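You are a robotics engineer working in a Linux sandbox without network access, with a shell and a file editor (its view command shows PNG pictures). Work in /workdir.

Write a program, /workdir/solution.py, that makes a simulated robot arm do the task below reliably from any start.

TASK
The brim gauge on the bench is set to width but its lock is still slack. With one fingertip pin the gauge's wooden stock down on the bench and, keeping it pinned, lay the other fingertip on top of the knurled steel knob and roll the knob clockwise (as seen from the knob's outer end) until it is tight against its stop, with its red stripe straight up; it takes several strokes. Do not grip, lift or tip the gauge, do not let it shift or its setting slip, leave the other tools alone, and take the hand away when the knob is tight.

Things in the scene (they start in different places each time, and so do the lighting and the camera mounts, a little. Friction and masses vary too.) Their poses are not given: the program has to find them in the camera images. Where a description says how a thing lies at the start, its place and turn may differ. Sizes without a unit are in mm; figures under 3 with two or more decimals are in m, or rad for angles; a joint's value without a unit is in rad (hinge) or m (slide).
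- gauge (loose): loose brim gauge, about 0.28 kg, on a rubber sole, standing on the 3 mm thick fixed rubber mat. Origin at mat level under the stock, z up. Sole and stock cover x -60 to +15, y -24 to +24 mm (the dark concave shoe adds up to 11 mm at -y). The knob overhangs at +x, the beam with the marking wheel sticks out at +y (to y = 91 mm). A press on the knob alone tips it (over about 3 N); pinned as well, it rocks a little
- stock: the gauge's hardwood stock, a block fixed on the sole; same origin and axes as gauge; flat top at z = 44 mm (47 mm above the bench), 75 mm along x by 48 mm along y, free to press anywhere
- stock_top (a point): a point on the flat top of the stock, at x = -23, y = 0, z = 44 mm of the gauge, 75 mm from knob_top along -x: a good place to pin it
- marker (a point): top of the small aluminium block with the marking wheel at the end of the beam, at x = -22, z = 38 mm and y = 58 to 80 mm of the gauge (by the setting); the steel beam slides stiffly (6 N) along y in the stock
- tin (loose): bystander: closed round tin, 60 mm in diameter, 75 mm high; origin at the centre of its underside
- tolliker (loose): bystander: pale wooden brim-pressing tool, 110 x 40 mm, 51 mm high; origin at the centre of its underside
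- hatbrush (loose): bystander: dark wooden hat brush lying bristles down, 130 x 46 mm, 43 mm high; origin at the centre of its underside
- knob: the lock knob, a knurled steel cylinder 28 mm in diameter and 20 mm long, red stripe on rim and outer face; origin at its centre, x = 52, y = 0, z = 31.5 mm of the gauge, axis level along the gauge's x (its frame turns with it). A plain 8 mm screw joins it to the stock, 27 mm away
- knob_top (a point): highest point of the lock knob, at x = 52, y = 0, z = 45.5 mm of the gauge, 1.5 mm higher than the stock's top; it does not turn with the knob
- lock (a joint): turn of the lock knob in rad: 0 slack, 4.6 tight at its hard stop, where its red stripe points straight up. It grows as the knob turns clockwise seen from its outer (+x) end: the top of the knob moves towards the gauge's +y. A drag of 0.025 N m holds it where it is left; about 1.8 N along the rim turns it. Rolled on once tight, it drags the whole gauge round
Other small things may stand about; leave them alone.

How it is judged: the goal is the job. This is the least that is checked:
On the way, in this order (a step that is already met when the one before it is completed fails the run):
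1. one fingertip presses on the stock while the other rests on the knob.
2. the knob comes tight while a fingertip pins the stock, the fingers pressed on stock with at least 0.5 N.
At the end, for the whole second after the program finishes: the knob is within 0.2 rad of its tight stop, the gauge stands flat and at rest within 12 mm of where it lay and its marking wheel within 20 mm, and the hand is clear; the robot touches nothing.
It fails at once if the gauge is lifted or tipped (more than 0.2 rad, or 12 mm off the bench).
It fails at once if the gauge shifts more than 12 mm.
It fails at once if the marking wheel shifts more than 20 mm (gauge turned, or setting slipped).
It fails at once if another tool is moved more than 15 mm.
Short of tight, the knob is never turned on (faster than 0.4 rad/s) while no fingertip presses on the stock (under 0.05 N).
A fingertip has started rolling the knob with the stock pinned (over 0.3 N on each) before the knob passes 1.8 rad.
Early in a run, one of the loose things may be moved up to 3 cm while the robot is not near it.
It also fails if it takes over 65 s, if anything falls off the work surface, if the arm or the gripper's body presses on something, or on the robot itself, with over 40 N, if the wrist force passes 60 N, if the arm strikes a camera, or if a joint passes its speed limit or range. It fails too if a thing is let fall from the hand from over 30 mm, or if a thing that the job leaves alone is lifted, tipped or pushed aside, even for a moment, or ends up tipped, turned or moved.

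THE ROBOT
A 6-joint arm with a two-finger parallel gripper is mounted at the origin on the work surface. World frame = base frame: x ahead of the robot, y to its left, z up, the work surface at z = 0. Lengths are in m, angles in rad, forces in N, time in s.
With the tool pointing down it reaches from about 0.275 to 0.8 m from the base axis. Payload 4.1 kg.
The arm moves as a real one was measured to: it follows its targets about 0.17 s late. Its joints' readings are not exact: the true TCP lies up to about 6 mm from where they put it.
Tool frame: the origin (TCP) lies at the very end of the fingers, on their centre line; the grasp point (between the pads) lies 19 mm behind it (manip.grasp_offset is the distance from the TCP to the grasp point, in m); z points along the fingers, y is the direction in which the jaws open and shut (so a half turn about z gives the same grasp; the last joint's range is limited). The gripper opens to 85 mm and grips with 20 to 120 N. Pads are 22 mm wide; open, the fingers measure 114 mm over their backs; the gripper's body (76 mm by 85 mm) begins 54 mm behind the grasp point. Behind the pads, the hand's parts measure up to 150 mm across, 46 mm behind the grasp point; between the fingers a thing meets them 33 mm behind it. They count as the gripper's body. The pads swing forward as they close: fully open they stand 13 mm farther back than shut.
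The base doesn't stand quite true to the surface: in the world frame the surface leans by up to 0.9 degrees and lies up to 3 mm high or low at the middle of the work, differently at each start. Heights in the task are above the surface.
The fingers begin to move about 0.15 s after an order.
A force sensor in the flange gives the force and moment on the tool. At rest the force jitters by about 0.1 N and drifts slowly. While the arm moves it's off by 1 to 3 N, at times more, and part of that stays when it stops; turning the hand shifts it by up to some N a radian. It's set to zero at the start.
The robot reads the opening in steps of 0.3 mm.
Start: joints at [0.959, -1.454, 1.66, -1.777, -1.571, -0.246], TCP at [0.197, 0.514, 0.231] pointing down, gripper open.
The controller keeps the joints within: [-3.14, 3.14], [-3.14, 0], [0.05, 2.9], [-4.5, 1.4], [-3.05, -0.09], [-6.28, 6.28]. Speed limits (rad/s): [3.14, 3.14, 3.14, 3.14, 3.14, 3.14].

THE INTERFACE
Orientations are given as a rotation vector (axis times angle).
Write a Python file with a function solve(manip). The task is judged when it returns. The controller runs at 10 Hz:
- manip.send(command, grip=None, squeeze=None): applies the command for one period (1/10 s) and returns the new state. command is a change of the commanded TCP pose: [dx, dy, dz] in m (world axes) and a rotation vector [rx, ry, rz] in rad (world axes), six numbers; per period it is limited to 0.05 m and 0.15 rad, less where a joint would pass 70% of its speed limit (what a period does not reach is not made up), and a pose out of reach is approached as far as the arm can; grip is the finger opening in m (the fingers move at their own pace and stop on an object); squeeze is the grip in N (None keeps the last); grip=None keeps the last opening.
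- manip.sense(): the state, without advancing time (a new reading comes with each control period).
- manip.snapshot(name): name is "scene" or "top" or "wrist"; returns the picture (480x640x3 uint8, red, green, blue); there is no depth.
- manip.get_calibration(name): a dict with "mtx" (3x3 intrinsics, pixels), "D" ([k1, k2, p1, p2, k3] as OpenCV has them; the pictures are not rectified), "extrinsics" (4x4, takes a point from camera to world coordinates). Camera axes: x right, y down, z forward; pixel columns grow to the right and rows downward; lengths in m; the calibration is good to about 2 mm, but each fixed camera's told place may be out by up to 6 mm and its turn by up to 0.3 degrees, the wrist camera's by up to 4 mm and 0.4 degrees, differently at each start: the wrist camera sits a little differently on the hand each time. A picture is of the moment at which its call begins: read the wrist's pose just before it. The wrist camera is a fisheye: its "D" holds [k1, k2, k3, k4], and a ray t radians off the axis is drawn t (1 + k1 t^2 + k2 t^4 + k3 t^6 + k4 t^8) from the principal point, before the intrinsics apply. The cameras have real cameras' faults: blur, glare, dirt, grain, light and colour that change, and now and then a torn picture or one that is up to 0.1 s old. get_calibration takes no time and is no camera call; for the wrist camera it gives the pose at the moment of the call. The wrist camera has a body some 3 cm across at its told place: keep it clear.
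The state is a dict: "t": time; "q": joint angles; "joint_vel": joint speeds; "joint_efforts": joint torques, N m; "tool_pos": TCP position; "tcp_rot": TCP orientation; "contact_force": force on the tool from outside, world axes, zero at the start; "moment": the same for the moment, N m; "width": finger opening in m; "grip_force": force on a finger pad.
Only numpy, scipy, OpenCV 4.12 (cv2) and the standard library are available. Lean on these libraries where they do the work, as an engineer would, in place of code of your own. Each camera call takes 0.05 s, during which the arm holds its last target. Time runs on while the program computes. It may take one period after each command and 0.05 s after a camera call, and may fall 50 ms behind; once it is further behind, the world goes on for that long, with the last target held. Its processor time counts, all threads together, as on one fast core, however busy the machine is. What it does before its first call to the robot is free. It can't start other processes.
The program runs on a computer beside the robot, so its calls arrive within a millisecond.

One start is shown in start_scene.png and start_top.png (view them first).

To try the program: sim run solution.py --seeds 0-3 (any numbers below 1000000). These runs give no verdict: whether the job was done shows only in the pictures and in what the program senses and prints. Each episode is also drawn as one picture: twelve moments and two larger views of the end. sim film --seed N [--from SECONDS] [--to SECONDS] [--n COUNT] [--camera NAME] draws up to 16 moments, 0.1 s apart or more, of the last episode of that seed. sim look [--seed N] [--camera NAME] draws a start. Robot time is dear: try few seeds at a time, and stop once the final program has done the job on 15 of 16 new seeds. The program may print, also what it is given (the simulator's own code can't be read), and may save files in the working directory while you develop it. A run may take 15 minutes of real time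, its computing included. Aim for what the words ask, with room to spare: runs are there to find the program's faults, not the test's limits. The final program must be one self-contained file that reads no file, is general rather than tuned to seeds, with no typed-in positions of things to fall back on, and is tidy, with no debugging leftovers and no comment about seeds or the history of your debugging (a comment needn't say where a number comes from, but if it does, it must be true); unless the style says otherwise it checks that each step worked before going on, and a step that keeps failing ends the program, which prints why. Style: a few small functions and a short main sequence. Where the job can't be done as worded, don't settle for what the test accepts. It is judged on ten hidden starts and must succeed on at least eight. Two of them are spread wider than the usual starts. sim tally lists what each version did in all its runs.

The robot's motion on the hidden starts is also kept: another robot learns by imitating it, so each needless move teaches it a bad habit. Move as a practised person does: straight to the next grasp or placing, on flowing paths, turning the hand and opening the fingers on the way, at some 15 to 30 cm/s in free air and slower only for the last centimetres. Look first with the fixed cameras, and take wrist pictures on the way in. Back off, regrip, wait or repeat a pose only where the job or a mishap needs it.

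View /workdir/start_scene.png

View /workdir/start_top.png

```bash
cd /workdir; ls -la; sim --help; sim run --help; sim look --help; sim film --help; nproc; python3 -c "import cv2,scipy;print(cv2.__version__,scipy.__version__)"
```

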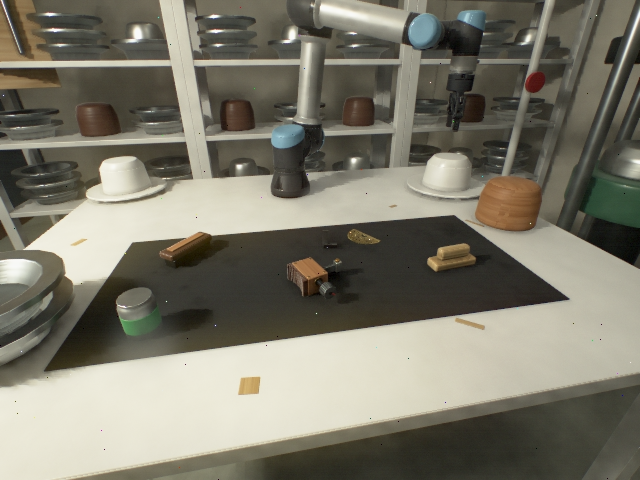

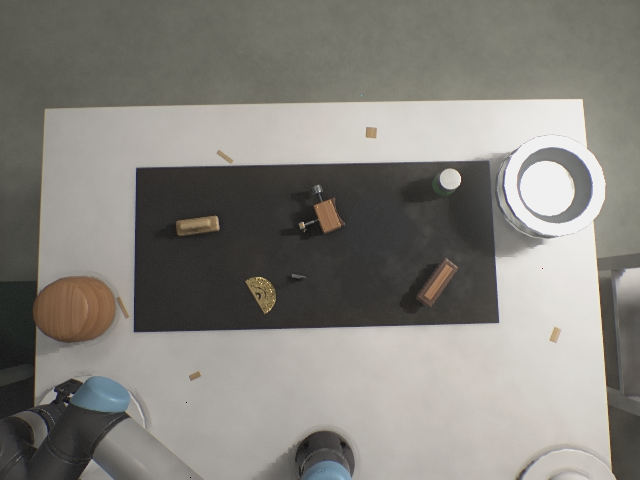

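```text
total 732
drwxr-xr-x  3 agent agent   4096 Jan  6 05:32 .
drwxr-xr-x 23 root  root    4096 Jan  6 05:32 ..
drwxr-xr-x  2 agent agent   4096 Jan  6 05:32 pics
-rw-r--r--  1 agent agent 390146 Jan  1  1970 start_scene.png
-rw-r--r--  1 agent agent 344043 Jan  1  1970 start_top.png
usage: sim [-h] {run,look,film,tally} ...

positional arguments:
  {run,look,film,tally}

options:
  -h, --help            show this help message and exit
usage: sim run [-h] [--seeds SEEDS] [--film] program

positional arguments:
  program

options:
  -h, --help     show this help message and exit
  --seeds SEEDS
  --film
usage: sim look [-h] [--seed SEED] [--camera CAMERA]

options:
  -h, --help       show this help message and exit
  --seed SEED
  --camera CAMERA
usage: sim film [-h] [--seed SEED] [--from START] [--to STOP] [--n N]
                [--camera CAMERA]

options:
  -h, --help       show this help message and exit
  --seed SEED
  --from START
  --to STOP
  --n N
  --camera CAMERA
4
4.12.0 1.16.1
```

```bash
cd /workdir; for s in 1 2 3; do sim look --seed $s --camera top; done; sim look --seed 1 --camera wrist; sim look --seed 1; ls -la pics; sim tally
```

```bash
cd /workdir; python3 -c "
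import cv2
a=cv2.imread('start_top.png')[170:260,280:370];b=cv2.imread('start_scene.png')[235:325,270:360]
cv2.imwrite('z.png',cv2.resize(cv2.hconcat([a,b]),None,fx=7,fy=7,interpolation=cv2.INTER_CUBIC))"
```

View /workdir/z.png

```text
picture: /workdir/pics/look_1.png
picture: /workdir/pics/look_2.png
picture: /workdir/pics/look_3.png
picture: /workdir/pics/look_4.png
picture: /workdir/pics/look_5.png
total 1932
drwxr-xr-x 2 agent agent   4096 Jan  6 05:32 .
drwxr-xr-x 3 agent agent   4096 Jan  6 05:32 ..
-rw-r--r-- 1 agent agent 350559 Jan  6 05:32 look_1.png
-rw-r--r-- 1 agent agent 565487 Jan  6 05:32 look_2.png
-rw-r--r-- 1 agent agent 386204 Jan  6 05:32 look_3.png
-rw-r--r-- 1 agent agent 320172 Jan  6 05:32 look_4.png
-rw-r--r-- 1 agent agent 335775 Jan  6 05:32 look_5.png
no runs yet
```

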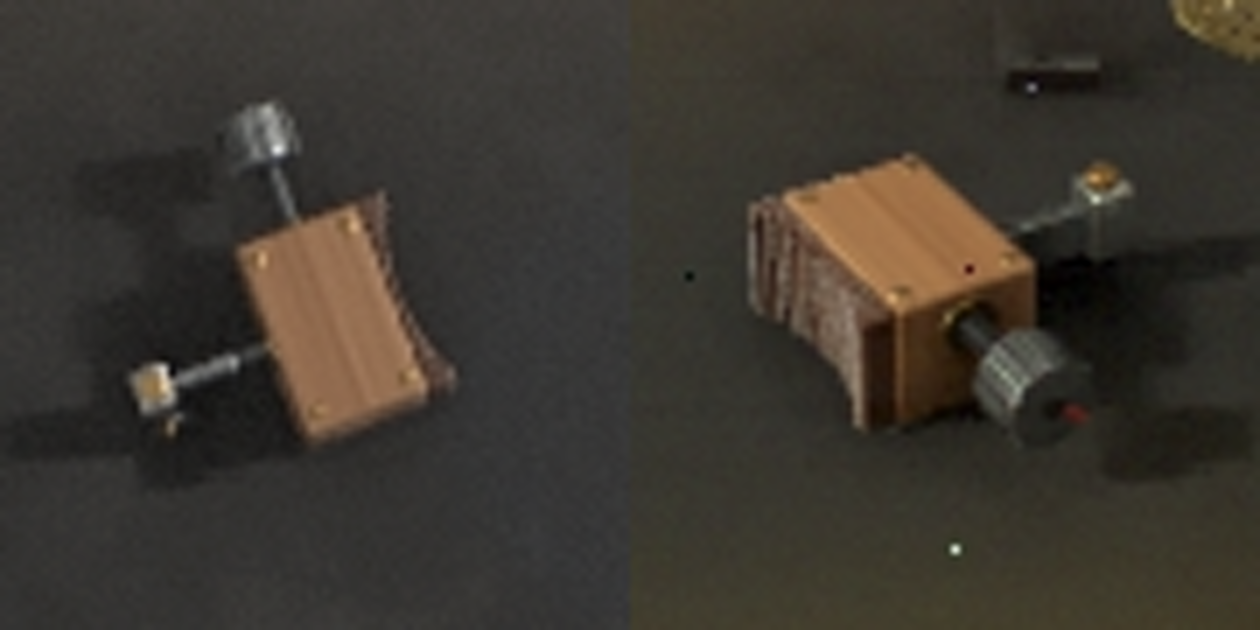

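```bash
cd /workdir; python3 -c "
import cv2
I=[cv2.imread(f'pics/look_{i}.png') for i in range(1,6)]
print([i.shape for i in I])
cv2.imwrite('z.png',cv2.vconcat([cv2.hconcat(I[:2]),cv2.hconcat(I[2:4])]))"
```

View /workdir/z.png

```text
[(480, 640, 3), (480, 640, 3), (480, 640, 3), (480, 640, 3), (480, 640, 3)]
```

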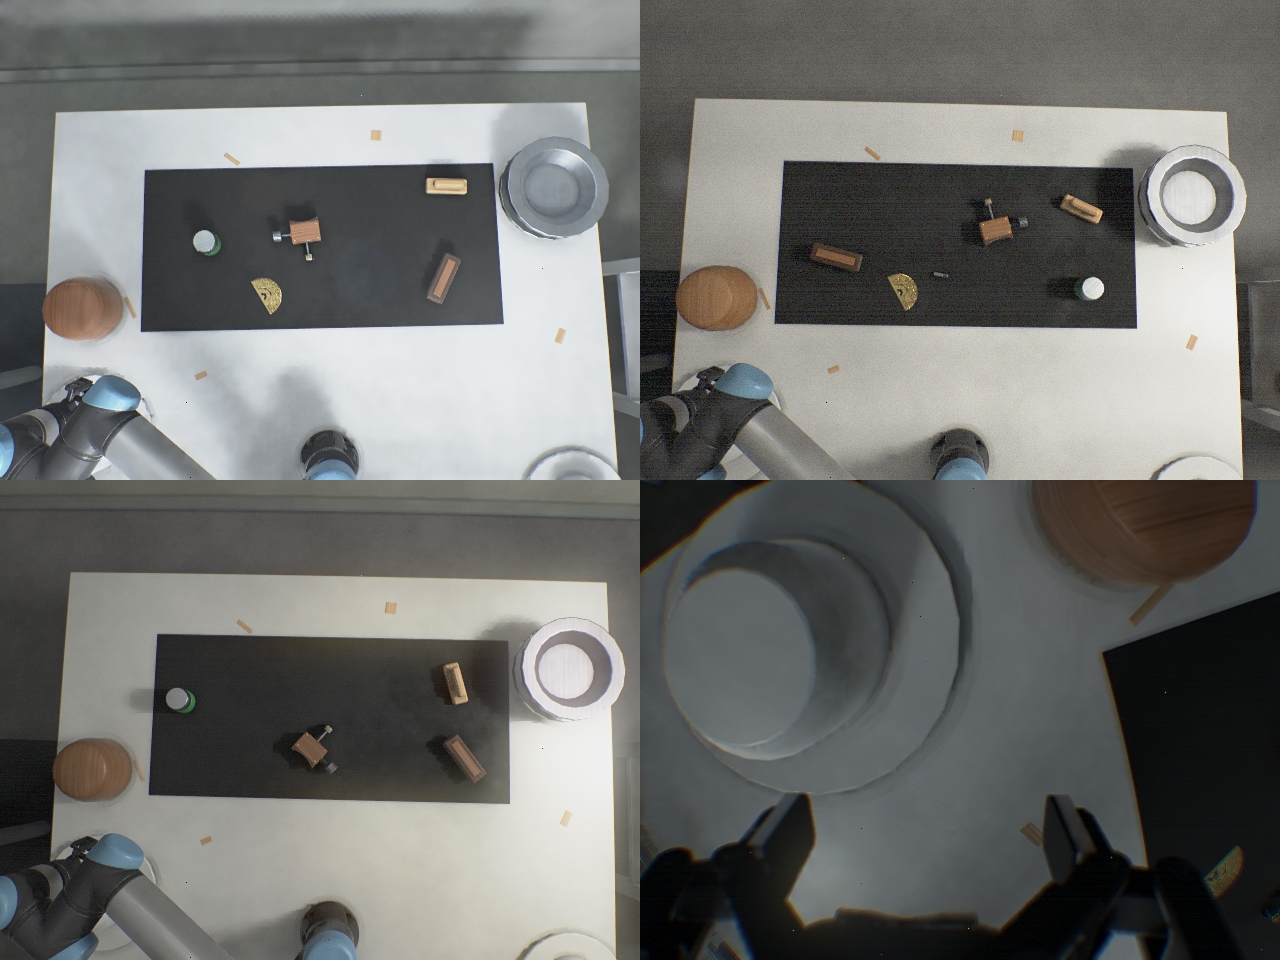

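```bash
cd /workdir; mkdir -p data; cat > cap.py <<'E'
import numpy as np, pickle, time, os
def solve(manip):
    d={}
    for n in ("top","scene","wrist"):
        d[n]=(manip.get_calibration(n),manip.snapshot(n))
    d['s']=manip.sense()
    k=len([f for f in os.listdir('/workdir/data') if f.startswith('cap')])
    pickle.dump(d,open(f'/workdir/data/cap_{time.time():.3f}.pkl','wb'))
    np.set_printoptions(precision=4,suppress=True)
    print(d['s'], manip.grasp_offset)
    for n in ("top","scene","wrist"): print(n,d[n][0])
E
time sim run cap.py --seeds 0-1; ls data pics
```

```text
seed 0: ran (1.45 s)
  peaks (forces smoothed over 0.04 s; joint_speed as a share of its limit): {'wrist_N': 0.02, 'joint_speed': 0.0}
  printed:
    {'t': 0.15, 'q': array([ 0.9589, -1.4535,  1.66  , -1.7773, -1.5708, -0.2461]), 'joint_vel': array([-0.0003,  0.0002,  0.0012,  0.0013, -0.0013,  0.0008]), 'joint_efforts': array([  0.0026, -28.291 , -22.5996,  -2.501 ,   0.0051,  -0.0199]), 'tool_pos': array([0.1967, 0.5136, 0.2313]), 'tcp_rot': array([-2.5884, -1.7803, -0.    ]), 'contact_force': array([-0.0189,  0.0659, -0.0526]), 'moment': array([-0.0002, -0.0036,  0.0014]), 'grip_force': 0.0, 'width': 0.085365} 0.0187
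    top {'mtx': array([[463.1133,   0.    , 319.7067],
           [  0.    , 462.9133, 245.06  ],
           [  0.    ,   0.    ,   1.    ]]), 'D': array([-0.0074, -0.0532, -0.0006,  0.    ,  0.0362]), 'extrinsics': array([[-0.0073, -0.9941,  0.1079,  0.4229],
           [-1.    ,  0.008 ,  0.0056, -0.0003],
           [-0.0064, -0.1078, -0.9942,  1.2179],
           [ 0.    ,  0.    ,  0.    ,  1.    ]])}
    scene {'mtx': array([[327.9556,   0.    , 319.5   ],
           [  0.    , 327.9556, 239.5   ],
           [  0.    ,   0.    ,   1.    ]]), 'D': array([-0.0058,  0.0002,  0.    ,  0.    ,  0.    ]), 'extrinsics': array([[ 0.2   ,  0.4971, -0.8443,  1.1808],
           [ 0.9797, -0.0894,  0.1794, -0.117 ],
           [ 0.0137, -0.8631, -0.5049,  0.4435],
           [ 0.    ,  0.    ,  0.    ,  1.    ]])}
    wrist {'mtx': array([[419.3,   0. , 319.5],
           [  0. , 419. , 239.5],
           [  0. ,   0. ,   1. ]]), 'D': array([-0.012,  0.   ,  0.   ,  0.   ]), 'extrinsics': array([[ 0.9339, -0.3419, -0.1047,  0.2322],
           [-0.3576, -0.8922, -0.2758,  0.5795],
           [ 0.0009,  0.295 , -0.9555,  0.3735],
           [ 0.    ,  0.    ,  0.    ,  1.    ]])}
seed 1: ran (1.45 s)
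  peaks (forces smoothed over 0.04 s; joint_speed as a share of its limit): {'wrist_N': 0.02, 'joint_speed': 0.0}
  printed:
    {'t': 0.15, 'q': array([ 0.9589, -1.4535,  1.66  , -1.7773, -1.5708, -0.2461]), 'joint_vel': array([-0.0014,  0.0034, -0.0019,  0.0007, -0.002 , -0.0029]), 'joint_efforts': array([ -0.4272, -27.753 , -22.6786,  -2.5733,  -0.0014,  -0.0011]), 'tool_pos': array([0.1967, 0.5136, 0.2313]), 'tcp_rot': array([2.5884, 1.7803, 0.    ]), 'contact_force': array([ 0.0666, -0.0089,  0.0062]), 'moment': array([ 0.0043, -0.0017,  0.0036]), 'grip_force': 0.0, 'width': 0.085365} 0.0187
    top {'mtx': array([[463.1133,   0.    , 319.7067],
           [  0.    , 462.9133, 245.06  ],
           [  0.    ,   0.    ,   1.    ]]), 'D': array([-0.0074, -0.0532, -0.0006,  0.    ,  0.0362]), 'extrinsics': array([[-0.0201, -0.9943,  0.1049,  0.4205],
           [-0.9998,  0.0202, -0.0001,  0.0214],
           [-0.0021, -0.1049, -0.9945,  1.2378],
           [ 0.    ,  0.    ,  0.    ,  1.    ]])}
    scene {'mtx': array([[327.9556,   0.    , 319.5   ],
           [  0.    , 327.9556, 239.5   ],
           [  0.    ,   0.    ,   1.    ]]), 'D': array([-0.0058,  0.0002,  0.    ,  0.    ,  0.    ]), 'extrinsics': array([[ 0.2418,  0.4459, -0.8618,  1.1884],
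           [ 0.9703, -0.1066,  0.2171, -0.1344],
           [ 0.0049, -0.8887, -0.4584,  0.3957],
           [ 0.    ,  0.    ,  0.    ,  1.    ]])}
    wrist {'mtx': array([[419.3,   0. , 319.5],
           [  0. , 419. , 239.5],
           [  0. ,   0. ,   1. ]]), 'D': array([-0.012,  0.   ,  0.   ,  0.   ]), 'extrinsics': array([[ 0.9339, -0.3419, -0.1047,  0.2322],
           [-0.3576, -0.8922, -0.2758,  0.5795],
           [ 0.0009,  0.295 , -0.9555,  0.3735],
           [ 0.    ,  0.    ,  0.    ,  1.    ]])}
2 run
data:
cap_1799213582.755.pkl
cap_1799213583.447.pkl

pics:
look_1.png
look_2.png
look_3.png
look_4.png
look_5.png

real	0m3.655s
user	0m0.027s
sys	0m0.008s
```

```bash
cd /workdir; mkdir -p looks; for s in $(seq 0 35); do f=$(sim look --seed $s --camera top | awk '{print $2}'); mv $f looks/top_$s.png; done; python3 -c "
import cv2
I=[cv2.imread(f'looks/top_{i}.png')[140:350,120:520] for i in range(36)]
cv2.imwrite('z.png',cv2.vconcat([cv2.hconcat(I[i:i+4]) for i in range(0,24,4)]))"
```

View /workdir/z.png

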